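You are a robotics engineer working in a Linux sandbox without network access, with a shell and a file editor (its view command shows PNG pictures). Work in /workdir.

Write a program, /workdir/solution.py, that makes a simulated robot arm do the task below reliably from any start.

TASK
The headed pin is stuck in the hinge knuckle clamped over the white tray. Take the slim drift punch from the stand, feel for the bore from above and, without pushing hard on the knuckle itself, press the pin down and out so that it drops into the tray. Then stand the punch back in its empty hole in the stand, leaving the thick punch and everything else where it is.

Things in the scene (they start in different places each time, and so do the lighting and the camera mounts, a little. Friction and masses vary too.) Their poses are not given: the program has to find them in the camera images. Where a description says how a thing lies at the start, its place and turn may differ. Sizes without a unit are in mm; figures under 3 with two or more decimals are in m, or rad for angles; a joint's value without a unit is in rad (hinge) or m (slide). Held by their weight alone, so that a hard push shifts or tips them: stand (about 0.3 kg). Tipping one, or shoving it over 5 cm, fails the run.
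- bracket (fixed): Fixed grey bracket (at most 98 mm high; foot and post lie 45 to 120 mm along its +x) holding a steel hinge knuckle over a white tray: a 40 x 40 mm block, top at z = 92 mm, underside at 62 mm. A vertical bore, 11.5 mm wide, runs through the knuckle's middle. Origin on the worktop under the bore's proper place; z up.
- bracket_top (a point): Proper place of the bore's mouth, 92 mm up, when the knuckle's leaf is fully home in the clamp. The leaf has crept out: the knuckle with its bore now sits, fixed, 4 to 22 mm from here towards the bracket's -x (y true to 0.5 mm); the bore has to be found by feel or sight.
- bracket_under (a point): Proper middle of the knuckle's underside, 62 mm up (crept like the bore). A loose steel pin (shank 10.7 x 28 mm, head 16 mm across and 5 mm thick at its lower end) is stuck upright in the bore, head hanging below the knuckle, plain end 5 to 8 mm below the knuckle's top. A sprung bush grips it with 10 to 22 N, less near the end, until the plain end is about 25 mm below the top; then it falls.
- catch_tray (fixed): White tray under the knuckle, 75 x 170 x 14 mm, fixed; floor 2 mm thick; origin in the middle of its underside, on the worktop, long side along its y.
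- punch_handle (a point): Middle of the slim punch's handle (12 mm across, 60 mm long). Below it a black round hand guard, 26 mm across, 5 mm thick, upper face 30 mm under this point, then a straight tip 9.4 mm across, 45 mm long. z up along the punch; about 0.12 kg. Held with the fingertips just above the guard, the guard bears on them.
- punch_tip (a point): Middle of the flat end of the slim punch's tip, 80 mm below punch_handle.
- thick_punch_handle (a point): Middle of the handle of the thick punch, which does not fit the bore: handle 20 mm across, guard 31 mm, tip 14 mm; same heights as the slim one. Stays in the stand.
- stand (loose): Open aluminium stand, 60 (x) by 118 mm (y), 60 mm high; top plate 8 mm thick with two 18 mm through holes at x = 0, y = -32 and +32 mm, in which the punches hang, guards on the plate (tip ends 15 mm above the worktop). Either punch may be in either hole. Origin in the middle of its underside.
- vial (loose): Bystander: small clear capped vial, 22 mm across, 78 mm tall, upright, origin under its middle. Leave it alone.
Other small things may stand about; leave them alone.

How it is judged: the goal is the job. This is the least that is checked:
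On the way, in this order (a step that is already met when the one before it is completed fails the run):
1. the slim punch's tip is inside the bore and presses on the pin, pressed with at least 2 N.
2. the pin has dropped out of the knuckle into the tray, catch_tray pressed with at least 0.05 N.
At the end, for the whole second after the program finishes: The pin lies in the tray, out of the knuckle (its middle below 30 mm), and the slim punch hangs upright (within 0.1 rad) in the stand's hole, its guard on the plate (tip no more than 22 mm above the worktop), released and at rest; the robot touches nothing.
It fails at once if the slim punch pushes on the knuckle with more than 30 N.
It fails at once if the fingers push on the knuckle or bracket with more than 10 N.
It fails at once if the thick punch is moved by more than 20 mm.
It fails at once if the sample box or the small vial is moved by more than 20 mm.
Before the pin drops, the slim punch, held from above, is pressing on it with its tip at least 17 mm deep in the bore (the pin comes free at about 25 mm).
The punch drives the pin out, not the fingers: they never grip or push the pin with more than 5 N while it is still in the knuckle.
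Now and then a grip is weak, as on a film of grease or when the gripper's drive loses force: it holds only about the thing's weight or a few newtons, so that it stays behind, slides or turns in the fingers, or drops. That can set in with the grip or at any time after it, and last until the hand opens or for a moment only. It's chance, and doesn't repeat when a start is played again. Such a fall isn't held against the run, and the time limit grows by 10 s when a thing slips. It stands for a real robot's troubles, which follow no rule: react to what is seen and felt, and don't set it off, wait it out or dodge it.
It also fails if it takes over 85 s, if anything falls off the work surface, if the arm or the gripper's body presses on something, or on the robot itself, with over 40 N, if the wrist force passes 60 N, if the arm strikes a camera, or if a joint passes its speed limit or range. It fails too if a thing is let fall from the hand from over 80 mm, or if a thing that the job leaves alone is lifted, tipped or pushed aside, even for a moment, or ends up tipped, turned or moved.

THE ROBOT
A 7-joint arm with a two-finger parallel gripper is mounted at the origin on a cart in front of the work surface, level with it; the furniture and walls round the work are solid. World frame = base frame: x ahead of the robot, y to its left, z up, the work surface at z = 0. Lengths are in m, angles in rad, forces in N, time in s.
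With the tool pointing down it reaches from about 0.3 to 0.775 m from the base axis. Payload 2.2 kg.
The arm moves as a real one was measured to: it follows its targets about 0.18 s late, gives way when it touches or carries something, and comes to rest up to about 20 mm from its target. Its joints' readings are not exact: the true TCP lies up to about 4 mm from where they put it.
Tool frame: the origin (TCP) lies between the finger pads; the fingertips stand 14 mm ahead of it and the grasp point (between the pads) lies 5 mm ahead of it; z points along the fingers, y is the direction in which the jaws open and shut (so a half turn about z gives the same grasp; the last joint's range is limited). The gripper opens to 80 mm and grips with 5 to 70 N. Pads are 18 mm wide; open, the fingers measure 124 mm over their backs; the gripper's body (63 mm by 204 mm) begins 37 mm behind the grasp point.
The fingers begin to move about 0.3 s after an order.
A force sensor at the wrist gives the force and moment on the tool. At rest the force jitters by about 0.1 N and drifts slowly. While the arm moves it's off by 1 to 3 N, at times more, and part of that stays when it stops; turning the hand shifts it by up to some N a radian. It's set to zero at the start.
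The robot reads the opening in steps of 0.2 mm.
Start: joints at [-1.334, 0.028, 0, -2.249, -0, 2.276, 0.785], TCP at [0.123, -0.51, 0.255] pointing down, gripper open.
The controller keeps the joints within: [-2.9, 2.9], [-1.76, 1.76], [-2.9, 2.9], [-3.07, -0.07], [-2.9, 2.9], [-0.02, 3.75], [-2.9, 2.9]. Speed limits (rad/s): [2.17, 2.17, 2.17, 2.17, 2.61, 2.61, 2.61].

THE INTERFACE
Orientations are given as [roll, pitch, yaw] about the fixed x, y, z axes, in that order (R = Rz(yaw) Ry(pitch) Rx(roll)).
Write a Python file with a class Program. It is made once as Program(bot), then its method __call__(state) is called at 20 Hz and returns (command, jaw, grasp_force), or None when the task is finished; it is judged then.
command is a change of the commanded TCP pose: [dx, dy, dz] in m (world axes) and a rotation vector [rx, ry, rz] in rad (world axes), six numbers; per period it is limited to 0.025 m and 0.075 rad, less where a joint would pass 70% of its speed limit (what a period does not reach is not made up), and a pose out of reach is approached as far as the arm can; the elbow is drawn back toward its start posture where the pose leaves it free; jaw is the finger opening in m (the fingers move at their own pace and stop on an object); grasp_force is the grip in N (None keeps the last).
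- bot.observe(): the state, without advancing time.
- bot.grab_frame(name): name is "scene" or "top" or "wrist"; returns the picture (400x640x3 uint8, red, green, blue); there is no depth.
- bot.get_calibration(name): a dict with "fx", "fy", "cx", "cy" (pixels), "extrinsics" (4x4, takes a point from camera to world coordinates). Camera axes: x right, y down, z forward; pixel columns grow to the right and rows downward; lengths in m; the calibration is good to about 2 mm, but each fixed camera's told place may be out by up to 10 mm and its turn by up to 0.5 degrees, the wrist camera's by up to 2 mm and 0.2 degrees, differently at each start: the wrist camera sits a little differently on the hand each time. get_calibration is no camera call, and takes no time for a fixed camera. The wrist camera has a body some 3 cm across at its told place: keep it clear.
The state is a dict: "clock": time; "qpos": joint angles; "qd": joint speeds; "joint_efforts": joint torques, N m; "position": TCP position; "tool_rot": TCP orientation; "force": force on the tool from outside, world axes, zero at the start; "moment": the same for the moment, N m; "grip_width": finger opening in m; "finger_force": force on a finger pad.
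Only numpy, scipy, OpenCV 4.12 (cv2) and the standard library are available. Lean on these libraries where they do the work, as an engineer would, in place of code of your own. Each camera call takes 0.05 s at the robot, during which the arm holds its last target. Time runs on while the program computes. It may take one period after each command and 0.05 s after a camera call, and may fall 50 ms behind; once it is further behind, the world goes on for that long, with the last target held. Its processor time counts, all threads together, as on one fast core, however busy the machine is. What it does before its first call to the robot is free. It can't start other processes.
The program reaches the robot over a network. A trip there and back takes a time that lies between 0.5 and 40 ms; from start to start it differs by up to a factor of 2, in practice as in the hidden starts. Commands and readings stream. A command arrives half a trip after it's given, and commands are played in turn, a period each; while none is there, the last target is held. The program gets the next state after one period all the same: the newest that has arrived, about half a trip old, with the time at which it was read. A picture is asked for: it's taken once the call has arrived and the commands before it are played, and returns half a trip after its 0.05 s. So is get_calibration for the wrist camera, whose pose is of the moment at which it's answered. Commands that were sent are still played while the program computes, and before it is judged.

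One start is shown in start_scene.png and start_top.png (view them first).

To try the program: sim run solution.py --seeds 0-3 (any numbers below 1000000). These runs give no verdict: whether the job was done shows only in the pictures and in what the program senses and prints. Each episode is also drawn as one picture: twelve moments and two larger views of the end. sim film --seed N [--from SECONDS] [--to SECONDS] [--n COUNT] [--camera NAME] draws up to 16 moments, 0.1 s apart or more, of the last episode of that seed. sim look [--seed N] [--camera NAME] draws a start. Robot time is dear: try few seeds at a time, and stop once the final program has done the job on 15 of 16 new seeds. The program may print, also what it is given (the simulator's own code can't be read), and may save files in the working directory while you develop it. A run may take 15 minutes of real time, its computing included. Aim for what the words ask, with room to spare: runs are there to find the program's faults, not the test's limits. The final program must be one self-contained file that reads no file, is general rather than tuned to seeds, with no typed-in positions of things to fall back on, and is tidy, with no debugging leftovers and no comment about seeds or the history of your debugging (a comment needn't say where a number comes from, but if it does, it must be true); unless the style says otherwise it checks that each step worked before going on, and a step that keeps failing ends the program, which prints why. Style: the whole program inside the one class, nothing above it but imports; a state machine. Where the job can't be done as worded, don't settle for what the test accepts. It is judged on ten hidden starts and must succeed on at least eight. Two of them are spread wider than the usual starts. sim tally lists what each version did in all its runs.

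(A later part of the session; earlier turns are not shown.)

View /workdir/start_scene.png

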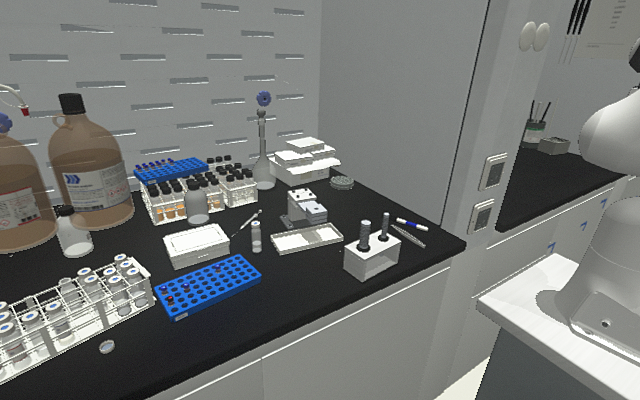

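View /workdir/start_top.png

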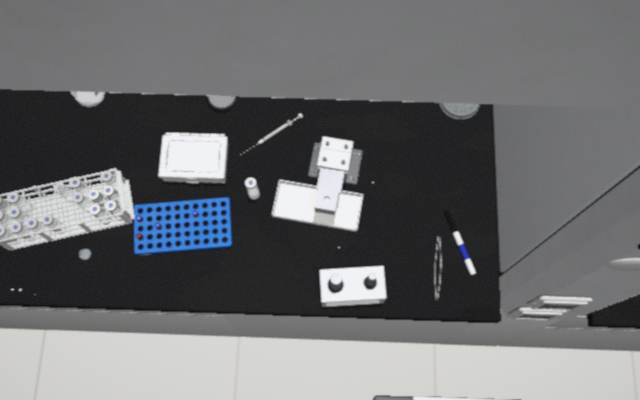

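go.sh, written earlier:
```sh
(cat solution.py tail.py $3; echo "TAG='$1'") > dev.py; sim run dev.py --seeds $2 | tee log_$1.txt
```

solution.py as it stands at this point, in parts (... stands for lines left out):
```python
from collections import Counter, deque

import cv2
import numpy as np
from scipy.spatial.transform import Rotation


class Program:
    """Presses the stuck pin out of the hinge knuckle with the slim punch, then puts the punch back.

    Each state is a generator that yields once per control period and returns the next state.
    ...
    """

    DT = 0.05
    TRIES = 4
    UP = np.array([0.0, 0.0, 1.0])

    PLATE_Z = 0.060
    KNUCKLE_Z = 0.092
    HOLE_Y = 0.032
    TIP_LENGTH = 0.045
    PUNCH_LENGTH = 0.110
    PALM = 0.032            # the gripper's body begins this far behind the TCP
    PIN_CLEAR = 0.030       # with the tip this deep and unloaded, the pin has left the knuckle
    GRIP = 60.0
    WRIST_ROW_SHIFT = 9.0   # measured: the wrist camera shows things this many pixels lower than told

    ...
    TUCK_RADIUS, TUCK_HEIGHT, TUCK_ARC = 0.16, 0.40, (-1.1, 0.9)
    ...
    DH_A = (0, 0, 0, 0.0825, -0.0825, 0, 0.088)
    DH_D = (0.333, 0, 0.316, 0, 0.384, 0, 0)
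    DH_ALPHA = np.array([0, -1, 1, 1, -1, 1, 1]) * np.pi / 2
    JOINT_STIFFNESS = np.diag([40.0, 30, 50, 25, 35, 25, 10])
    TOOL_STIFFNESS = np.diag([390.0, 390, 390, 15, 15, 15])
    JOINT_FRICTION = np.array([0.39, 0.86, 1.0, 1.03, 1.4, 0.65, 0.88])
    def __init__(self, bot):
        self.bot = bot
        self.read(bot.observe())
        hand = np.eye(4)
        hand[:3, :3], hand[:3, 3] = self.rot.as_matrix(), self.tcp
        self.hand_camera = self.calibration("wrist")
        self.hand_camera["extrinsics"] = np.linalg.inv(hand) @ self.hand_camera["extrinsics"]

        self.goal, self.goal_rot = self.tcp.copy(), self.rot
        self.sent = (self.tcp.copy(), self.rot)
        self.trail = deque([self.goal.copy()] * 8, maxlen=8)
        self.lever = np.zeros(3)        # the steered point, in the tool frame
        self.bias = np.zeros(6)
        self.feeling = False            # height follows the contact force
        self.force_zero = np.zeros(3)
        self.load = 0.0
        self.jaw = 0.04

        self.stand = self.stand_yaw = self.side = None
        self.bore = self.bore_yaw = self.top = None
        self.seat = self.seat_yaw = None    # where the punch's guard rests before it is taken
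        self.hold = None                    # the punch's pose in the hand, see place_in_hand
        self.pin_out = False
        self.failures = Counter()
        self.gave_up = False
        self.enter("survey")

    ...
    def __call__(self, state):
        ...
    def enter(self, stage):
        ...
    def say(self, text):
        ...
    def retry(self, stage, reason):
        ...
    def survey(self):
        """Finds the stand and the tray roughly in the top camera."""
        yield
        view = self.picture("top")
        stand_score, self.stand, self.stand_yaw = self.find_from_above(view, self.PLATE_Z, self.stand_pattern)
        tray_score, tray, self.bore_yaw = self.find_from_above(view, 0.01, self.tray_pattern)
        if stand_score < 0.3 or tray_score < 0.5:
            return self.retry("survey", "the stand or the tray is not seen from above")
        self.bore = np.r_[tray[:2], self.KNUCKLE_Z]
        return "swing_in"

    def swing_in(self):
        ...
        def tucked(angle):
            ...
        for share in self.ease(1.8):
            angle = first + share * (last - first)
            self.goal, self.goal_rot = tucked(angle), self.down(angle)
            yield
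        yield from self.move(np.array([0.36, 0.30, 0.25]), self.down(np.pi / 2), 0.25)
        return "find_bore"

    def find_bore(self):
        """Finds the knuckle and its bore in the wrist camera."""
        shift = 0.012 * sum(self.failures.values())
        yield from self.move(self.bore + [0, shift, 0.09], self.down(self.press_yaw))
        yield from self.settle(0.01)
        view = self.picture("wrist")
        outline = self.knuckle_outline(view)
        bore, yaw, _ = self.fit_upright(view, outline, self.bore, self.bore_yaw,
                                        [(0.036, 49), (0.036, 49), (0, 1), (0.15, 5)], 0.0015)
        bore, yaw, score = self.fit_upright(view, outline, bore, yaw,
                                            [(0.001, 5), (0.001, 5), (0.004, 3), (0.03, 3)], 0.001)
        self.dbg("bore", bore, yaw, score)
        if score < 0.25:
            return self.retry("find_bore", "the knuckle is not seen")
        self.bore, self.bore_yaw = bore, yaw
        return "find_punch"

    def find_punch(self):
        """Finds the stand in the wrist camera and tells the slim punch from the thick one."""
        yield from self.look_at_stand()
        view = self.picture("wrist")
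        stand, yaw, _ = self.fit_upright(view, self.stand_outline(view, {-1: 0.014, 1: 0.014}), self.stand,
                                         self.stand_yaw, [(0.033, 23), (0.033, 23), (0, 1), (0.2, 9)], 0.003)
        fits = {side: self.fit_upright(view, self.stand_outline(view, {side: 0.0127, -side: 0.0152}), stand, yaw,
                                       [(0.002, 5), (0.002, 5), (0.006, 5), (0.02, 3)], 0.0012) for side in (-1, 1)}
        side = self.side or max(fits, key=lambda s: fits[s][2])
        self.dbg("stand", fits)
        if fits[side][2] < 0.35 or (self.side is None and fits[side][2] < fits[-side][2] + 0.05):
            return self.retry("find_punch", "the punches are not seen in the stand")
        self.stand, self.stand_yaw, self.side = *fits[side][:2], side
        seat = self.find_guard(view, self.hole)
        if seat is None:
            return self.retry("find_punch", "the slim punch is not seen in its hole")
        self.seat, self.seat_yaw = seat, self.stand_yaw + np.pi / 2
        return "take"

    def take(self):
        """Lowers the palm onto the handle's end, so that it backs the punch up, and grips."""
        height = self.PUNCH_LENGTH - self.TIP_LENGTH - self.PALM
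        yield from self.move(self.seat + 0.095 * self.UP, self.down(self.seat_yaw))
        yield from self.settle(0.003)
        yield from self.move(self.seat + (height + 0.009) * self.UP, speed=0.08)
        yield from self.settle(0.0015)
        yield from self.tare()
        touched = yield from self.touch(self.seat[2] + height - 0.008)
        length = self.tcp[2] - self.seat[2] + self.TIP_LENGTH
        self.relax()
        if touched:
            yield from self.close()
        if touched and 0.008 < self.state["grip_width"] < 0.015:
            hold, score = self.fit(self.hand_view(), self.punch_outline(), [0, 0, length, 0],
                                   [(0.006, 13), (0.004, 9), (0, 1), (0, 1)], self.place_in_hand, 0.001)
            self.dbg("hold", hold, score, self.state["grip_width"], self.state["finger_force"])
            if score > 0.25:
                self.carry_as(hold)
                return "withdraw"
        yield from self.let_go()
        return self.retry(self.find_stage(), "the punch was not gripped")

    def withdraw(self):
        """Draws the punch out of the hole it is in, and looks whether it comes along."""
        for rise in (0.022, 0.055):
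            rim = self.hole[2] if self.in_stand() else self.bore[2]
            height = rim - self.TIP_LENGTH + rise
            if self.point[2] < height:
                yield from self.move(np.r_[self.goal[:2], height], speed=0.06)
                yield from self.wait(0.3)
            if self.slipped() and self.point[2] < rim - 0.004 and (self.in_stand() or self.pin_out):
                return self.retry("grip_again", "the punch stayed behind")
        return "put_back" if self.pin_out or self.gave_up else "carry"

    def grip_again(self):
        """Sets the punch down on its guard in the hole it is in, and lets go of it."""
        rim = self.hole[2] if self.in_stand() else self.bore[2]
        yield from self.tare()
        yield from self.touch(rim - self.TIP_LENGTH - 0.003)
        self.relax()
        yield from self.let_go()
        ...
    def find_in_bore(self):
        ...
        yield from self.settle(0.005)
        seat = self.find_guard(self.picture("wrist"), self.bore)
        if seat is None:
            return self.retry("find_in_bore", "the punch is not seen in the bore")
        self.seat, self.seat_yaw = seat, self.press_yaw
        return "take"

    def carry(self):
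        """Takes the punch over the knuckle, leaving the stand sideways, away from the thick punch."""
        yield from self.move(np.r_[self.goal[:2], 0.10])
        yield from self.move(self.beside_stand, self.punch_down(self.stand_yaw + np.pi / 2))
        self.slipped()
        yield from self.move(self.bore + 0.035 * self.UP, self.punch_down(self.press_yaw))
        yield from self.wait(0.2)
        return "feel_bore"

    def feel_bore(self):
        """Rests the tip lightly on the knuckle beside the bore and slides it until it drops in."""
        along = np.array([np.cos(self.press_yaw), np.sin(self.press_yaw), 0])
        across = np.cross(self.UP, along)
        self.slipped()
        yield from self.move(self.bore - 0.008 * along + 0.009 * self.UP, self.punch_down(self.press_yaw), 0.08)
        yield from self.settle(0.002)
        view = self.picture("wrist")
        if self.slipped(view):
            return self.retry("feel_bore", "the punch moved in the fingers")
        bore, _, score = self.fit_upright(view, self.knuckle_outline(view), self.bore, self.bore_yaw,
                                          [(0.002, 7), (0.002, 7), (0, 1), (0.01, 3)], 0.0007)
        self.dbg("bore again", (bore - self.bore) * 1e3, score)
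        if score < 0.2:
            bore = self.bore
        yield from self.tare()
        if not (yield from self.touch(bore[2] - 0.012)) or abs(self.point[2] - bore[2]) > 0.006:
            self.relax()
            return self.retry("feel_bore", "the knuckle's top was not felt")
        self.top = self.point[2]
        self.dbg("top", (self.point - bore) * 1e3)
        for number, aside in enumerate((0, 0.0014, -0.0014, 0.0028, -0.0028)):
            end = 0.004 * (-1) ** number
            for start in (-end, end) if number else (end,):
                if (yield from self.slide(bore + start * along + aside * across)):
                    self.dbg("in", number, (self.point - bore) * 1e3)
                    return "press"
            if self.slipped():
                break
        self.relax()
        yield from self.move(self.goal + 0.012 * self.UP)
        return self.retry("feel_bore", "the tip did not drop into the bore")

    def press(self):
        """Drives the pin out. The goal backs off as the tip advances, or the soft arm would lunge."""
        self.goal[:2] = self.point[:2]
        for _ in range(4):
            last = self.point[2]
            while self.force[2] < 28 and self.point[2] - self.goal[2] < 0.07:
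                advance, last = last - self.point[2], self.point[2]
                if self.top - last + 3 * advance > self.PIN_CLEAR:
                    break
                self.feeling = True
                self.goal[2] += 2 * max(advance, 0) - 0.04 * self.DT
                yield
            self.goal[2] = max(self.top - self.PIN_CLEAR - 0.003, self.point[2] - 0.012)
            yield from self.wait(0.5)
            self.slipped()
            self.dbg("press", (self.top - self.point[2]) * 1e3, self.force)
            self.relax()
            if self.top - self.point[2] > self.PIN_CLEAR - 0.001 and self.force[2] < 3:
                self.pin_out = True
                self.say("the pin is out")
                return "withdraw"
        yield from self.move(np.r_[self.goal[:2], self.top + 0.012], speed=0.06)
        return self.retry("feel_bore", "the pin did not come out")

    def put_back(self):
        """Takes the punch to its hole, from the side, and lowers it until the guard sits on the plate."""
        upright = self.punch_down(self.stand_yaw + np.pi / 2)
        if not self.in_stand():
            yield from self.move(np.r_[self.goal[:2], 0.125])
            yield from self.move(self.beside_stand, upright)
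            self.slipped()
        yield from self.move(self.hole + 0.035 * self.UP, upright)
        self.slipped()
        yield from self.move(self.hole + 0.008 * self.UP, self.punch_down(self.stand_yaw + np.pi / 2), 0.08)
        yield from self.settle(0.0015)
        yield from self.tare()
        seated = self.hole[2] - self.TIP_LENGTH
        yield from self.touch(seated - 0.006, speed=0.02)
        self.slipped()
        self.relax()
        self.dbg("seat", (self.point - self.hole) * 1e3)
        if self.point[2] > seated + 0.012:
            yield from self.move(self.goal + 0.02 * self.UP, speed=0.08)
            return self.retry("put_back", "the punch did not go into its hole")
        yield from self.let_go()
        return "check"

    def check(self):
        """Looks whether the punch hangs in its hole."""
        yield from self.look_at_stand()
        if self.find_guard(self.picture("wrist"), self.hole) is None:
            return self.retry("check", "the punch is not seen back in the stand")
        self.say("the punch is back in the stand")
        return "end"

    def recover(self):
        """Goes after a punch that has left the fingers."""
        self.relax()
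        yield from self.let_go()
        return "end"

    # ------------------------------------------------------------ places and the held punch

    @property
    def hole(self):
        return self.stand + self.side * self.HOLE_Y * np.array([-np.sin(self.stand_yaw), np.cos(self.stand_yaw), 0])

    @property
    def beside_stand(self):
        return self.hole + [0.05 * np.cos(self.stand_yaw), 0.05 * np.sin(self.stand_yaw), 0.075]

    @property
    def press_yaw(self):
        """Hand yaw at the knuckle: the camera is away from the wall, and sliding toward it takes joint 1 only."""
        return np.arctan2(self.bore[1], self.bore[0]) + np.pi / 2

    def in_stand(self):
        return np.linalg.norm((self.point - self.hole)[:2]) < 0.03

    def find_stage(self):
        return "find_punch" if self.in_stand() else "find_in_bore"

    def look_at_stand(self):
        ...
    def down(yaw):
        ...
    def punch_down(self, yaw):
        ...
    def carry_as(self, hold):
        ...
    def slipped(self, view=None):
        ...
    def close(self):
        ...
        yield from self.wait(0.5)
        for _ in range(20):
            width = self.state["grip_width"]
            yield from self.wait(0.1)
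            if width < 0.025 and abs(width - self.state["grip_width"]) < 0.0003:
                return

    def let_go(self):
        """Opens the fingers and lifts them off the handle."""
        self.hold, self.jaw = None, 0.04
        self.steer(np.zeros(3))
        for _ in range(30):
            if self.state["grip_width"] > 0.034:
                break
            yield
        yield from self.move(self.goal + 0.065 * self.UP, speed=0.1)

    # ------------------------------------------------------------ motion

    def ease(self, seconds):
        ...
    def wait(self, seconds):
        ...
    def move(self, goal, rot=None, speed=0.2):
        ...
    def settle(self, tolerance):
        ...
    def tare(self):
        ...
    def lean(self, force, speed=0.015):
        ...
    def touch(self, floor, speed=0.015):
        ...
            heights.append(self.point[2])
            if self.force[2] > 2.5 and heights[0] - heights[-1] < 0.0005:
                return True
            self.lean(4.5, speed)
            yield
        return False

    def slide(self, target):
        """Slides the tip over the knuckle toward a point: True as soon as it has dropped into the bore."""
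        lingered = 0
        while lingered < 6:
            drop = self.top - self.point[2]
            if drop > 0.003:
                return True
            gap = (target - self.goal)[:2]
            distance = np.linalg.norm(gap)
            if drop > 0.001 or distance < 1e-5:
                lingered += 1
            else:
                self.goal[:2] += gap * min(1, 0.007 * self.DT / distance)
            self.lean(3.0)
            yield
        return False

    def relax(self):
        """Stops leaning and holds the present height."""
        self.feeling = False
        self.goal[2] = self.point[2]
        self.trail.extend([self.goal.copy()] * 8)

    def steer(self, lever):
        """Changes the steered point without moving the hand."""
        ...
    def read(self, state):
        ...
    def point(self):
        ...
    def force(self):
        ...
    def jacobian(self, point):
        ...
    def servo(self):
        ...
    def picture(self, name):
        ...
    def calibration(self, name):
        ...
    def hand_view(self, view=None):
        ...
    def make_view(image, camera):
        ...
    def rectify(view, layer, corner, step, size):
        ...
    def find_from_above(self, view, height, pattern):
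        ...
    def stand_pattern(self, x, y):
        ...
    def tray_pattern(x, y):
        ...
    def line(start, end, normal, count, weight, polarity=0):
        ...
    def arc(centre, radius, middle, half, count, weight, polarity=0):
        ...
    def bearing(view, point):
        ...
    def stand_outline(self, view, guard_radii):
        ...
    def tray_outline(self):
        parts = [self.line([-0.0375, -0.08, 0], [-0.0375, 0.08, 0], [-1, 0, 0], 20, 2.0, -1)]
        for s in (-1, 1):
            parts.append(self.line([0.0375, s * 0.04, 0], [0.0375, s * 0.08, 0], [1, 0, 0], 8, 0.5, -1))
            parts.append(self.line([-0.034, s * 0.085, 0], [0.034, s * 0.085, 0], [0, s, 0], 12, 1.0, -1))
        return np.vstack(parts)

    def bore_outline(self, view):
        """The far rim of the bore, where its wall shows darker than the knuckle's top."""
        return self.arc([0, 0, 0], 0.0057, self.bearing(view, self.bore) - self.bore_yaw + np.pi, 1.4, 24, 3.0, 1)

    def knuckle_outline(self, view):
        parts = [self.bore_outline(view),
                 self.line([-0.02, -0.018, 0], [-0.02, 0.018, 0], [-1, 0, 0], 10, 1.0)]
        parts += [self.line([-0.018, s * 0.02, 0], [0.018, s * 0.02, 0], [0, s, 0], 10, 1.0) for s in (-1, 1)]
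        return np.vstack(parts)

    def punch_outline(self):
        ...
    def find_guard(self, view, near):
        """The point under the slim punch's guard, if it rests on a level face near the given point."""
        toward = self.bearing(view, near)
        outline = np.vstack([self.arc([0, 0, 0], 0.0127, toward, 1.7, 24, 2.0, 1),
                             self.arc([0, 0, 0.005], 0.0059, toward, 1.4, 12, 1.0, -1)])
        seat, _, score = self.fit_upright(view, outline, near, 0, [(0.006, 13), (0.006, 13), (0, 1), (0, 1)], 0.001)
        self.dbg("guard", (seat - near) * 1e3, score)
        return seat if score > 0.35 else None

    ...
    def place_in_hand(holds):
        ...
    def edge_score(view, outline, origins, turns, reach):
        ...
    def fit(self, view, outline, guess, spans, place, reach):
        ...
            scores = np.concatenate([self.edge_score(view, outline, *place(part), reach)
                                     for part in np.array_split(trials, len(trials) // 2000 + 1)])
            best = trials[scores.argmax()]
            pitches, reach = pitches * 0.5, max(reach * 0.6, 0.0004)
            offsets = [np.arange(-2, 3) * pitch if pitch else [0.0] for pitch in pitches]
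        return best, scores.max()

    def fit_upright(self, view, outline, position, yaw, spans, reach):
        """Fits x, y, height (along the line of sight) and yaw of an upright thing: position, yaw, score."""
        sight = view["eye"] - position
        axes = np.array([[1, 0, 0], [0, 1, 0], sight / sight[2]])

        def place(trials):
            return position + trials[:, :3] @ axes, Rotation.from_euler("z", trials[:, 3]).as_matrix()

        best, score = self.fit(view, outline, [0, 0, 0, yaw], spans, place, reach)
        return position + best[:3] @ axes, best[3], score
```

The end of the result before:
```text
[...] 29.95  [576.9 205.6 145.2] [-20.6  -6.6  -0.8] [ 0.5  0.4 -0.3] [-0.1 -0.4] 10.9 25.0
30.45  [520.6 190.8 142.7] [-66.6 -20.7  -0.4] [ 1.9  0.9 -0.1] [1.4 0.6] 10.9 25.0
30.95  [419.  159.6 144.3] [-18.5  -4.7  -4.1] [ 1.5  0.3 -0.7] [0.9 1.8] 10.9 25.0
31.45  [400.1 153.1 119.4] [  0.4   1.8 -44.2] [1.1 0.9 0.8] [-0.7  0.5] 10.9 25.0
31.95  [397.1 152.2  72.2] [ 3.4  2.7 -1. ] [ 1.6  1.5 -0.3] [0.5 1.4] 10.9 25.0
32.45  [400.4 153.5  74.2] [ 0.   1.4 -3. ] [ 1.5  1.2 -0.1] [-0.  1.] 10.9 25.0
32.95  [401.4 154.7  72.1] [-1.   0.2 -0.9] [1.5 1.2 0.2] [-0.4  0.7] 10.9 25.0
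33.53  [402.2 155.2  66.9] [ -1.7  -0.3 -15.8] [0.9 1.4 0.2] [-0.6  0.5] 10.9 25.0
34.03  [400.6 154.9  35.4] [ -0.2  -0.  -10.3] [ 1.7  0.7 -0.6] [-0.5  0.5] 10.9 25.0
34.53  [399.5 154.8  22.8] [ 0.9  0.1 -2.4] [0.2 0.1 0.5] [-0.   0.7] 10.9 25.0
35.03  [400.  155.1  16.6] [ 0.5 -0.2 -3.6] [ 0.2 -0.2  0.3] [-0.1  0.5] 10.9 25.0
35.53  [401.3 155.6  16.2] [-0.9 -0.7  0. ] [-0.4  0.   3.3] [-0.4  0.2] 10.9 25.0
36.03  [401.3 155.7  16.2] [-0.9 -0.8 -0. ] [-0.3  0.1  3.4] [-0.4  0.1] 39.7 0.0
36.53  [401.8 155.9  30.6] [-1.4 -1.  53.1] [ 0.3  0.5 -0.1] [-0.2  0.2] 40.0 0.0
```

```bash
cd /workdir; cat > ed.py <<'E'
import re
class Ed:
    def __init__(s):s.s=open('solution.py').read()
    def rep(s,a,b):
        assert s.s.count(a)==1,(s.s.count(a),a);s.s=s.s.replace(a,b)
    def fn(s,name,new):
        m=re.search(r'(    @\w+\n)?    def %s\(.*?\n(?=\n    (def |@|# ---)|\Z)'%name,s.s,re.S);assert m,name
        s.s=s.s[:m.start()]+new.strip('\n')+'\n'+s.s[m.end():] if new else s.s[:m.start()]+s.s[m.end()+1:]
    def save(s):open('solution.py','w').write(s.s);compile(s.s,'x','exec')
E
python3 - <<'E'
from ed import Ed
e=Ed()
e.rep('''        tray_score, tray, self.bore_yaw = self.find_from_above(view, 0.01, self.tray_pattern)''','''        tray_score, self.tray, self.bore_yaw = self.find_from_above(view, self.TRAY_Z, self.tray_pattern)''')
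e.rep("np.r_[tray[:2], self.KNUCKLE_Z]","np.r_[self.tray[:2], self.KNUCKLE_Z]")
e.rep("    KNUCKLE_Z = 0.092\n","    KNUCKLE_Z = 0.092\n    TRAY_Z = 0.014\n")
e.rep("self.bore = self.bore_yaw = self.top = None","self.tray = self.bore = self.bore_yaw = None")
e.fn('find_bore','''
    def find_bore(self):
        """Finds the tray, and over it the knuckle and its bore, in the wrist camera."""
        reason = "the knuckle is not seen"
        aside = ((0, 0), (-0.03, 0.02), (0.03, 0.0), (0, 0.04))[self.failures[reason]]
        yield from self.move(self.bore + [*aside, 0.09], self.down(np.pi / 2))
        yield from self.settle(0.01)
        view = self.picture("wrist")
        tray, yaw, _ = self.fit_upright(view, [self.tray_outline()], self.tray, self.bore_yaw,
                                        [(0.036, 19), (0.036, 19), (0, 1), (0.15, 7)], 0.004)
        bore, yaw, score = self.fit_upright(view, self.knuckle_outlines(view), np.r_[tray[:2], self.KNUCKLE_Z], yaw,
                                            [(0.028, 57), (0.034, 69), (0, 1), (0, 1)], 0.0009)
        self.dbg("bore", bore, yaw, score, (bore - tray) * 1e3)
        if score < 0.33:
            return self.retry("find_bore", reason)
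        self.tray, self.bore, self.bore_yaw = tray, bore, yaw
        return "find_punch"
''')
e.rep("stand, yaw, _ = self.fit_upright(view, self.stand_outline(view, {-1: 0.014, 1: 0.014}), self.stand,","stand, yaw, _ = self.fit_upright(view, [self.stand_outline(view, {-1: 0.014, 1: 0.014})], self.stand,")
e.rep("self.fit_upright(view, self.stand_outline(view, {side: 0.0127, -side: 0.0152}), stand, yaw,","self.fit_upright(view, [self.stand_outline(view, {side: 0.0127, -side: 0.0152})], stand, yaw,")
e.fn('take','''
    def take(self):
        """Lowers the palm onto the handle's end, so that it backs the punch up, and grips."""
        height = self.PUNCH_LENGTH - self.TIP_LENGTH - self.PALM
        yield from self.move(self.seat + 0.095 * self.UP, self.down(self.seat_yaw))
        yield from self.settle(0.005)
        yield from self.move(self.seat + (height + 0.008) * self.UP, speed=0.09)
        yield from self.settle(0.0015)
        yield from self.tare()
        touched = yield from self.touch(self.seat[2] + height - 0.008)
        length = self.tcp[2] - self.seat[2] + self.TIP_LENGTH
        self.relax()
        if touched and (yield from self.grip(length)):
            return "withdraw"
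        yield from self.let_go()
        return self.retry(self.find_stage(), "the punch was not gripped")
''')
e.fn('withdraw','''
    def withdraw(self):
        """Draws the punch out of the hole it is in, and looks whether it comes along."""
        rim = self.rim()
        for rise in (0.02, 0.053):
            height = rim - self.TIP_LENGTH + rise
            if self.point[2] < height:
                yield from self.move(np.r_[self.goal[:2], height], speed=0.07)
                yield from self.wait(0.25)
            slipping = self.slipped() or self.grip_weak()
            if slipping and self.point[2] < rim + 0.002 and (self.in_stand() or self.pin_out):
                return self.retry("set_down", "the grip is too weak to lift the punch")
        return "put_back" if self.pin_out or self.gave_up else "carry"
''')
e.fn('grip_again','''
    def set_down(self):
        """Sets the punch down on its guard in the hole it is in, and lets go of it."""
        yield from self.touch(self.rim() - self.TIP_LENGTH - 0.001, speed=0.025)
        self.relax()
        yield from self.let_go()
        return self.find_stage()
''')
e.fn('carry','''
    def carry(self):
        """Takes the punch over the knuckle, leaving the stand sideways, away from the thick punch."""
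        yield from self.move(self.bore - 0.008 * self.along + 0.022 * self.UP, self.punch_down(self.press_yaw),
                             via=[self.beside_stand, self.bore + 0.055 * self.UP])
        return "aim"

    def aim(self):
        """Hovers beside the bore and measures punch and bore in one picture."""
        yield from self.move(self.bore - 0.008 * self.along + 0.009 * self.UP, self.punch_down(self.press_yaw), 0.08)
        yield from self.settle(0.002)
        view = self.picture("wrist")
        if self.slipped(view) or self.grip_weak():
            return self.retry("regrip", "the grip gave way over the knuckle")
        bore, _, score = self.fit_upright(view, self.knuckle_outlines(view), self.bore, self.bore_yaw,
                                          [(0.003, 9), (0.003, 9), (0, 1), (0.01, 3)], 0.0007)
        self.dbg("bore again", (bore - self.bore) * 1e3, score)
        if score > 0.25:
            self.bore = bore
        self.sight = (view["eye"] - self.bore) / (view["eye"] - self.bore)[2]
        yield from self.tare()
        return "feel_bore"

    def regrip(self):
        """Pins the punch between knuckle and palm, and grips it afresh. A punch that holds firm is left as it is."""
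        yield from self.touch(self.bore[2] - 0.055, force=5.0)
        self.slipped()
        _, _, length, tilt = self.hold
        if length < self.PUNCH_LENGTH - self.PALM + 0.004 and abs(tilt) < 0.08:
            yield from self.open()
            if not (yield from self.grip(length)):
                return self.retry("recover", "the punch was not gripped")
        self.relax()
        yield from self.move(np.r_[self.goal[:2], self.bore[2] + 0.009], speed=0.06)
        return "aim"
''')
e.fn('feel_bore','''
    def feel_bore(self):
        """Rests the tip lightly on the knuckle and slides it to and fro until it drops into the bore."""
        touched = yield from self.touch(self.KNUCKLE_Z - 0.010)
        if not touched or self.point[2] > self.KNUCKLE_Z + 0.008:
            self.relax()
            return self.retry("aim", "the knuckle's top was not felt")
        self.dbg("top", (self.point - self.bore) * 1e3)
        self.bore = self.bore + (self.point[2] - self.bore[2]) * self.sight
        across = np.cross(self.UP, self.along)
        for number, aside in enumerate((0, 0.0014, -0.0014, 0.0028, -0.0028)):
            end = 0.004 * (-1) ** number
            for reach in (-end, end) if number else (end,):
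                if (yield from self.slide(self.bore + reach * self.along + aside * across)):
                    self.dbg("in", number, (self.goal - self.bore) * 1e3, (self.point - self.bore) * 1e3)
                    return "press"
            if self.slipped():
                return self.retry("regrip", "the grip gave way over the knuckle")
        self.relax()
        yield from self.move(self.goal + 0.009 * self.UP)
        return self.retry("aim", "the tip did not drop into the bore")
''')
e.fn('press','''
    def press(self):
        """Drives the pin out. The goal backs off as the tip advances, or the soft arm would lunge."""
        top = self.bore[2]
        for _ in range(4):
            self.feeling, last = True, self.point[2]
            while self.force[2] < 28 and self.point[2] - self.goal[2] < 0.07:
                advance, last = last - self.point[2], self.point[2]
                if top - last + 3 * advance > self.PIN_CLEAR:
                    break
                self.goal[2] += 2 * max(advance, 0) - 0.04 * self.DT
                yield
            self.goal[2] = max(top - self.PIN_CLEAR - 0.004, self.point[2] - 0.012)
            yield from self.wait(0.5)
            self.slipped()
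            self.dbg("press", (top - self.point[2]) * 1e3, self.force)
            self.relax()
            if top - self.point[2] > self.PIN_CLEAR - 0.001 and self.force[2] < 3:
                self.pin_out = True
                self.say("the pin is out")
                return "withdraw"
        yield from self.move(np.r_[self.goal[:2], top + 0.009], speed=0.06)
        return self.retry("aim", "the pin did not come out")
''')
e.fn('put_back','''
    def put_back(self):
        """Takes the punch to its hole, from the side, and lowers it until the guard sits on the plate."""
        yaw = self.stand_yaw + np.pi / 2
        if not self.in_stand():
            yield from self.move(self.hole + 0.025 * self.UP, self.punch_down(yaw),
                                 via=[self.bore + 0.055 * self.UP, self.beside_stand])
        yield from self.move(self.hole + 0.008 * self.UP, self.punch_down(yaw), 0.08)
        yield from self.settle(0.002)
        if self.slipped() and self.point[2] > self.hole[2] - 0.004:
            return self.retry("put_back", "the punch moved in the fingers")
        yield from self.tare()
        seated = self.hole[2] - self.TIP_LENGTH
        yield from self.touch(seated - 0.006, speed=0.02)
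        self.slipped()
        self.relax()
        self.dbg("seat", (self.point - self.hole) * 1e3)
        if self.point[2] > seated + 0.012:
            yield from self.move(self.goal + 0.01 * self.UP, speed=0.08)
            return self.retry("put_back", "the punch did not go into its hole")
        yield from self.let_go()
        return "check"
''')
e.fn('recover','''
    def recover(self):
        """Goes after a punch that has left the fingers."""
        self.relax()
        yield from self.let_go()
        if self.in_stand():
            return "find_punch"
        return "find_in_bore" if self.pin_out else "end"
''')
e.rep("return self.hole + [0.05 * np.cos(self.stand_yaw), 0.05 * np.sin(self.stand_yaw), 0.075]","return self.hole + [0.07 * np.cos(self.stand_yaw), 0.07 * np.sin(self.stand_yaw), 0.085]")
e.rep('''    def in_stand(self):''','''    @property
    def along(self):
        return np.array([np.cos(self.press_yaw), np.sin(self.press_yaw), 0])

    def rim(self):
        """The height of the mouth of the hole that the hand is over."""
        return self.hole[2] if self.in_stand() else self.bore[2]

    def in_stand(self):''')
e.fn('slipped','''
    def grip_weak(self):
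        return self.state["finger_force"] < 0.5 * self.GRIP

    def slipped(self, view=None):
        """Looks whether the punch has slid or turned in the fingers, and follows it if so."""
        view, outlines = self.hand_view(view), [self.punch_outline()]
        _, kept = self.fit(view, outlines, self.hold, [(0, 1), (0.0006, 3), (0.001, 5), (0, 1)],
                           self.place_in_hand, 0.0004)
        middle = np.r_[self.hold[:2], self.PUNCH_LENGTH - self.PALM + 0.02, 0]
        slid, turned = (self.fit(view, outlines, middle, [(0, 1), (0, 1), (0.025, 41), tilts], self.place_in_hand, 0.0008)
                        for tilts in ((0, 1), (0.45, 37)))
        hold, score = turned if turned[1] > 1.25 * slid[1] else slid
        moved = score > max(1.5 * kept, 0.25)
        self.dbg("slip?", moved, hold, round(score, 2), round(kept, 2), round(self.state["finger_force"]))
        if moved:
            self.carry_as(hold)
        return moved
''')
e.fn('close','''
    def grip(self, length):
        """Closes the fingers and measures the punch in them: True if it is there."""
        self.jaw = 0.0
        yield from self.wait(0.5)
        for _ in range(20):
            width = self.state["grip_width"]
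            yield from self.wait(0.1)
            if width < 0.025 and abs(width - self.state["grip_width"]) < 0.0003:
                break
        hold, score = self.fit(self.hand_view(), [self.punch_outline()], [0, 0, length, 0],
                               [(0.007, 15), (0.004, 9), (0, 1), (0, 1)], self.place_in_hand, 0.001)
        self.dbg("hold", hold, score, self.state["grip_width"], self.state["finger_force"])
        if score > 0.25 and 0.008 < self.state["grip_width"] < 0.015:
            self.carry_as(hold)
        return self.hold is not None

    def open(self):
        self.hold, self.jaw = None, 0.04
        for _ in range(30):
            if self.state["grip_width"] > 0.034:
                break
            yield
''')
e.fn('let_go','''
    def let_go(self):
        """Opens the fingers and lifts them off the handle."""
        yield from self.open()
        self.steer(np.zeros(3))
        yield from self.move(self.goal + 0.065 * self.UP, speed=0.13)
''')
e.fn('move','''
    def move(self, goal, rot=None, speed=0.2, via=()):
        """Moves the goal smoothly, along a Bezier curve if control points are given."""
        points, first_rot = np.array([self.goal, *via, goal]), self.goal_rot
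        path = BPoly(points[:, None], [0, 1])
        length = np.linalg.norm(np.diff(path(np.linspace(0, 1, 9)), axis=0), axis=1).sum()
        turn = np.zeros(3) if rot is None else (rot * first_rot.inv()).as_rotvec()
        for share in self.ease(0.3 + max(length / speed, np.linalg.norm(turn) / 0.9)):
            self.goal, self.goal_rot = path(share), Rotation.from_rotvec(share * turn) * first_rot
            yield
''')
e.rep("from scipy.spatial","from scipy.interpolate import BPoly\nfrom scipy.spatial")
e.fn('touch','''
    def touch(self, floor, speed=0.015, force=2.5):
        """Goes down until something is felt (True) or the floor height is reached (False)."""
        heights = deque([np.inf], maxlen=4)
        while self.point[2] > floor and self.goal[2] > floor - 0.025:
            heights.append(self.point[2])
            if self.force[2] > force and heights[0] - heights[-1] < 0.0005:
                return True
            self.lean(force + 2, speed)
            yield
        return False
''')
e.fn('slide','''
    def slide(self, target):
        """Slides the tip over the knuckle toward a point: True as soon as it has dropped into the bore."""
        lingered, entry = 0, self.point
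        while lingered < 6:
            drop = self.bore[2] - self.point[2]
            if drop > 0.003:
                return True
            if drop > 0.001:
                self.goal[:2] = entry[:2]
                lingered += 0.5
            else:
                entry, gap = self.point, (target - self.goal)[:2]
                distance = np.linalg.norm(gap)
                self.goal[:2] += gap * min(1, 0.007 * self.DT / max(distance, 1e-9))
                lingered += distance < 1e-5
            self.lean(3.0)
            yield
        return False
''')
e.fn('bore_outline','')
e.fn('knuckle_outline','''
    def knuckle_outlines(self, view):
        """The far rim of the bore, where its wall shows darker than the top, and the block's three edges."""
        rim = self.arc([0, 0, 0], 0.0057, self.bearing(view, self.bore) - self.bore_yaw + np.pi, 1.4, 24, 1.0, 1)
        edges = [self.line([-0.02, -0.018, 0], [-0.02, 0.018, 0], [-1, 0, 0], 10, 1.0)]
        edges += [self.line([-0.018, s * 0.02, 0], [0.018, s * 0.02, 0], [0, s, 0], 10, 1.0) for s in (-1, 1)]
        return [rim, np.vstack(edges)]
''')
e.rep("self.fit_upright(view, outline, near, 0,","self.fit_upright(view, [outline], near, 0,")
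e.fn('fit','''
    def fit(self, view, outlines, guess, spans, place, reach):
        """Coarse-to-fine grid search, with (half range, count) per parameter: returns parameters and score.

        The outlines' scores are multiplied, so that all of them have to be seen.
        """
        def score(trials):
            placed = place(trials)
            scores = [np.maximum(self.edge_score(view, outline, *placed, reach), 0) for outline in outlines]
            return np.prod(scores, axis=0) ** (1 / len(scores))

        best = np.array(guess, float)
        offsets = [np.linspace(-span, span, count) for span, count in spans]
        pitches = np.array([2 * span / max(count - 1, 1) for span, count in spans])
        for _ in range(6):
            trials = best + np.stack(np.meshgrid(*offsets), axis=-1).reshape(-1, len(best))
            scores = np.concatenate([score(part) for part in np.array_split(trials, len(trials) // 2000 + 1)])
            best = trials[scores.argmax()]
            pitches, reach = pitches * 0.5, max(reach * 0.6, 0.0004)
            offsets = [np.arange(-2, 3) * pitch if pitch else [0.0] for pitch in pitches]
        return best, scores.max()
''')
e.rep("def fit_upright(self, view, outline,","def fit_upright(self, view, outlines,")
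e.rep("self.fit(view, outline, [0, 0, 0, yaw]","self.fit(view, outlines, [0, 0, 0, yaw]")
e.rep("        self.pin_out = False\n","        self.sight = None                   # the line of sight on which the bore was measured\n        self.pin_out = False\n")
e.save()
E
sh go.sh c 2-9 | grep -v "slip? False"
```

```text
seed 2: ran (38.72 s, 0.32 s of it while the program computed)
  peaks (forces smoothed over 0.04 s; joint_speed as a share of its limit): {'wrist_N': 9.22, 'joint_speed': 0.6}
  printed:
    /workdir/d/c_1833.pkl
      7.9 bore [0.5564 0.3036 0.092 ] -0.2796874999999989 0.7336430483902906 [ 3.1875 13.5625 78.    ]
      9.6 stand {-1: (array([0.4172, 0.3279, 0.0562]), 0.2437500000000016, 0.5076562267572076), 1: (array([0.4177, 0.3258, 0.0576]), 0.24750000000000158, 0.8427535750401707)}
      9.6 guard [-0.0938 -0.0312  0.    ] 0.839915957715776
      14.3 hold [-0.0004  0.0004  0.0784  0.    ] 0.5161635193285324 0.010215 59.970892667770386
      18.8 bore again [-1.2891  0.0469  0.    ] 0.7511146860897023
      20.3 top [ 5.7751 -6.2175 -2.3817]
      24.4 in 1 [-1.0901 -1.5666 -7.8596] [-0.3782 -3.4505 -3.0531]
      26.8 press 34.98688356514708 [1.0767 0.5236 0.1165]
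    26.8 s: the pin is out
      34.3 seat [ -0.476   -0.316  -45.0523]
      37.1 guard [2.4375 0.7187 0.    ] 0.8432514568169909
    37.1 s: the punch is back in the stand
seed 3: ran (39.77 s, 0.42 s of it while the program computed)
  peaks (forces smoothed over 0.04 s; joint_speed as a share of its limit): {'wrist_N': 10.4, 'joint_speed': 0.6}
  printed:
    /workdir/d/c_1836.pkl
      7.6 bore [0.4813 0.2817 0.092 ] 0.017187500000001417 0.4075564479298086 [-9.0312 -0.5938 78.    ]
      9.2 stand {-1: (array([0.3617, 0.3889, 0.057 ]), -0.16312499999999877, 0.47661518124264796), 1: (array([0.3617, 0.3885, 0.0581]), -0.15999999999999878, 0.813710220055757)}
      9.2 guard [-0.125  -0.2813  0.    ] 0.8079598661926055
      14.4 hold [-0.0014  0.0006  0.0781  0.    ] 0.5088446053616094 0.010215 59.84945744276047
      19.1 bore again [-1.5    -0.8672  0.    ] 0.2766151073999259
      20.6 top [ 6.0179 -5.7126 -1.516 ]
      24.6 in 1 [-1.4179 -2.2266 -9.6053] [-0.3858 -3.225  -3.1109]
      27.1 press 32.80001359357673 [1.7559 2.2353 0.0491]
    27.1 s: the pin is out
      35.4 seat [ -0.5933  -0.4242 -44.5217]
      38.2 guard [3.25   0.9062 0.    ] 0.8042823208702934
    38.2 s: the punch is back in the stand
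seed 4: ran (37.81 s, 0.46 s of it while the program computed)
  peaks (forces smoothed over 0.04 s; joint_speed as a share of its limit): {'wrist_N': 10.66, 'joint_speed': 0.6}
  printed:
    /workdir/d/c_1837.pkl
      8.1 bore [0.59   0.2876 0.092 ] -0.28124999999999895 0.6717651874005152 [-0.25  -0.625 78.   ]
      9.8 stand {-1: (array([0.4625, 0.3435, 0.0568]), 0.2534375000000016, 0.8390403063456109), 1: (array([0.4625, 0.3436, 0.0568]), 0.2534375000000016, 0.5050895719566372)}
      9.8 guard [-0.0312 -0.2187  0.    ] 0.7623026503456962
      14.5 hold [0.0022 0.0003 0.0791 0.    ] 0.4708741160338456 0.010215 59.972613751888275
      18.8 bore again [-1.5234 -0.2578  0.    ] 0.6327908208890441
      20.3 top [ 5.9921 -6.2605 -3.0285]
      24.1 in 1 [-1.4685 -1.611  -8.4703] [-0.8995 -2.8966 -3.1699]
      26.5 press 35.54418628115489 [ 2.5957  1.0745 -0.4833]
    26.5 s: the pin is out
      33.9 seat [ -0.2912  -0.4297 -44.826 ]
      36.2 guard [0.5625 0.25   0.    ] 0.7694959590832391
    36.2 s: the punch is back in the stand
seed 5: ran (38.7 s, 0.44 s of it while the program computed)
  peaks (forces smoothed over 0.04 s; joint_speed as a share of its limit): {'wrist_N': 8.9, 'joint_speed': 0.6}
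  printed:
    /workdir/d/c_1840.pkl
      8.5 bore [0.647  0.2449 0.092 ] -0.16249999999999873 0.7514874882780603 [-8.    13.125 78.   ]
      10.4 stand {-1: (array([0.5068, 0.2991, 0.0574]), -0.09812499999999874, 0.8426302196560325), 1: (array([0.507 , 0.3021, 0.0607]), -0.09624999999999875, 0.5156975948712488)}
      10.4 guard [-0.0625 -0.2187  0.    ] 0.7879268063439262
      14.8 hold [0.0006 0.0008 0.0791 0.    ] 0.4683017590299956 0.010215 59.819128811359406
      19.2 bore again [-1.7812 -0.2813  0.    ] 0.7277987020032712
      20.7 top [ 5.6548 -6.7357 -2.3893]
      24.4 in 1 [-1.6227 -0.4335 -8.0931] [-1.846  -2.6059 -3.2735]
      26.8 press 34.5769086559912 [1.2036 0.2523 0.1361]
    26.8 s: the pin is out
      34.8 seat [ -0.4872  -0.239  -44.9684]
      37.1 guard [1.4063 0.0938 0.    ] 0.7854674077696269
    37.1 s: the punch is back in the stand
seed 6: ran (35.85 s, 0.42 s of it while the program computed)
  peaks (forces smoothed over 0.04 s; joint_speed as a share of its limit): {'wrist_N': 8.29, 'joint_speed': 0.6}
  printed:
    /workdir/d/c_1868.pkl
      7.9 bore [0.552  0.3033 0.092 ] -0.11406249999999876 0.7348566679807202 [  5.5937 -13.9375  78.    ]
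      9.6 stand {-1: (array([0.3811, 0.432 , 0.059 ]), -0.30187499999999895, 0.8599152364000514), 1: (array([0.3819, 0.4349, 0.0616]), -0.30249999999999894, 0.5310940336658949)}
      9.6 guard [-0.0625 -0.0312  0.    ] 0.8175342082977294
      14.3 hold [-0.0012  0.001   0.0772  0.    ] 0.40597609764763865 0.010215 59.98058259487152
      18.9 bore again [-1.3359  0.0469  0.    ] 0.7166101527318097
      20.1 top [ 6.3017 -6.6317  0.1051]
      21.7 in 0 [ 0.2471  0.4333 -5.8137] [-1.4494  0.0824 -3.1071]
      24.0 press 32.36422307074008 [ 0.1804 -0.023   0.0468]
    24.0 s: the pin is out
      31.7 seat [  1.0192   0.9348 -43.9036]
      34.3 guard [3.3125 0.75   0.    ] 0.8155324790212841
    34.3 s: the punch is back in the stand
seed 7: ran (43.71 s, 0.36 s of it while the program computed)
  peaks (forces smoothed over 0.04 s; joint_speed as a share of its limit): {'wrist_N': 6.68, 'joint_speed': 0.6}
  printed:
    /workdir/d/c_1871.pkl
      8.1 bore [0.5928 0.3532 0.092 ] -0.19687499999999886 0.5274654243079645 [-4.   10.25 78.  ]
      10.0 stand {-1: (array([0.4019, 0.3948, 0.0586]), 0.2687500000000016, 0.8260307909081598), 1: (array([0.401 , 0.3975, 0.0617]), 0.26750000000000157, 0.5091579499567959)}
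      10.0 guard [-0.0625 -0.1563  0.    ] 0.757102224561903
      14.4 hold [ 0.0012 -0.0003  0.0772  0.    ] 0.46180646649516144 0.010215 59.99374508857727
    15.3 s: the grip is too weak to lift the punch; trying again
      18.9 stand {-1: (array([0.4019, 0.3954, 0.0577]), 0.2731250000000016, 0.7930313432486829), 1: (array([0.4014, 0.3953, 0.0589]), 0.26500000000000157, 0.5432571837856693)}
      18.9 guard [0.625 0.25  0.   ] 0.7598241964975991
      23.3 hold [ 0.0002 -0.0003  0.0781  0.    ] 0.451118757182347 0.010215 59.988583624362946
      27.8 bore again [-1.9453 -0.6797  0.    ] 0.4921593002997444
      29.0 top [ 7.4172 -5.2715  0.951 ]
      30.4 in 0 [ 1.6373 -0.4754 -6.3681] [-0.8015 -0.7615 -3.5799]
      32.6 press 33.00424724529905 [-0.3979 -0.094  -0.1193]
    32.6 s: the pin is out
      39.8 seat [  0.9682   0.5539 -41.8501]
      42.2 guard [1.8125 0.2187 0.    ] 0.7726885692940816
    42.2 s: the punch is back in the stand
seed 8: ran (46.76 s, 0.51 s of it while the program computed)
  peaks (forces smoothed over 0.04 s; joint_speed as a share of its limit): {'wrist_N': 7.45, 'joint_speed': 0.6}
  printed:
    /workdir/d/c_1874.pkl
      8.1 bore [0.5806 0.327  0.092 ] 0.1390625000000015 0.6702832377056691 [ 2.875  10.6562 78.    ]
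      10.1 stand {-1: (array([0.3765, 0.3885, 0.058 ]), -0.17624999999999885, 0.8533801654005772), 1: (array([0.3768, 0.3916, 0.0616]), -0.17937499999999884, 0.5402953057477293)}
      10.1 guard [-0.2187 -0.2187  0.    ] 0.8102288560734853
      14.4 hold [-0.0009 -0.0003  0.0777  0.    ] 0.44992207295059616 0.010215 59.83299672603607
      15.4 slip? True [-0.0009 -0.0003  0.0953  0.    ] 0.52 0.09 5
    15.4 s: the grip is too weak to lift the punch; trying again
      18.6 stand {-1: (array([0.3768, 0.3893, 0.058 ]), -0.17562499999999887, 0.8362004582944151), 1: (array([0.377 , 0.3921, 0.0603]), -0.17749999999999885, 0.5406795461435999)}
      18.6 guard [ 0.5312 -0.625   0.    ] 0.81032219198015
      22.9 hold [-0.0023 -0.0003  0.0786  0.    ] 0.4587112729818007 0.010215 59.837187230587006
      27.5 bore again [-1.875 -0.375  0.   ] 0.6764815433691105
      29.0 top [ 6.8984 -5.7594 -1.6352]
      33.0 in 1 [-1.1382 -1.7253 -8.7791] [-0.3454 -3.5459 -3.326 ]
      35.3 press 34.318872306138196 [1.5313 0.6299 0.0366]
    35.3 s: the pin is out
      42.9 seat [  0.8106   0.4933 -44.9367]
      45.2 guard [3.125 1.5   0.   ] 0.8111543953418731
    45.2 s: the punch is back in the stand
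seed 9: ran (49.94 s, 0.39 s of it while the program computed)
  peaks (forces smoothed over 0.04 s; joint_speed as a share of its limit): {'wrist_N': 8.75, 'joint_speed': 0.6}
  printed:
    /workdir/d/c_1887.pkl
      8.5 bore [0.6393 0.2277 0.092 ] 0.1328125000000015 0.7085088891590591 [-0.4688 18.1563 78.    ]
      10.9 stand {-1: (array([0.3589, 0.321 , 0.0581]), -0.14218749999999875, 0.833094924749745), 1: (array([0.3592, 0.3237, 0.0604]), -0.14156249999999873, 0.5188362769575299)}
      10.9 guard [ 0.     -0.1563  0.    ] 0.7403916600677702
      15.9 hold [-0.0014  0.0015  0.0782  0.    ] 0.3727880255711077 0.010215 59.62488234043121
    17.7 s: the punch slipped out of the fingers; trying again
      20.4 stand {-1: (array([0.3595, 0.321 , 0.0576]), -0.13437499999999875, 0.7066345328393464), 1: (array([0.3597, 0.3239, 0.0613]), -0.13687499999999878, 0.5556049810461495)}
      20.4 guard [2.9062 0.5938 0.    ] 0.7490028507179682
      24.7 hold [-0.0006  0.0013  0.0782  0.    ] 0.3093161495643315 0.010215 59.907161593437195
      29.7 bore again [-1.7812 -0.375   0.    ] 0.657759899250687
      31.4 top [ 5.5079 -6.8451 -2.2089]
      35.2 in 1 [-1.5606 -2.166  -9.35  ] [-0.7078 -2.7052 -3.2404]
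      37.5 press 30.846897944488152 [3.2516 2.5402 0.5301]
    37.5 s: the pin is out
      46.0 seat [ -0.333   -0.1496 -44.9602]
      48.4 guard [1.6563 1.75   0.    ] 0.7424356043338775
    48.4 s: the punch is back in the stand
seed 2 drawn, picture: /workdir/pics/film_28_2.png
seed 3 drawn, picture: /workdir/pics/film_28_3.png
seed 4 drawn, picture: /workdir/pics/film_28_4.png
seed 5 drawn, picture: /workdir/pics/film_28_5.png
seed 6 drawn, picture: /workdir/pics/film_28_6.png
seed 7 drawn, picture: /workdir/pics/film_28_7.png
seed 8 drawn, picture: /workdir/pics/film_28_8.png
seed 9 drawn, picture: /workdir/pics/film_28_9.png
8 run
```

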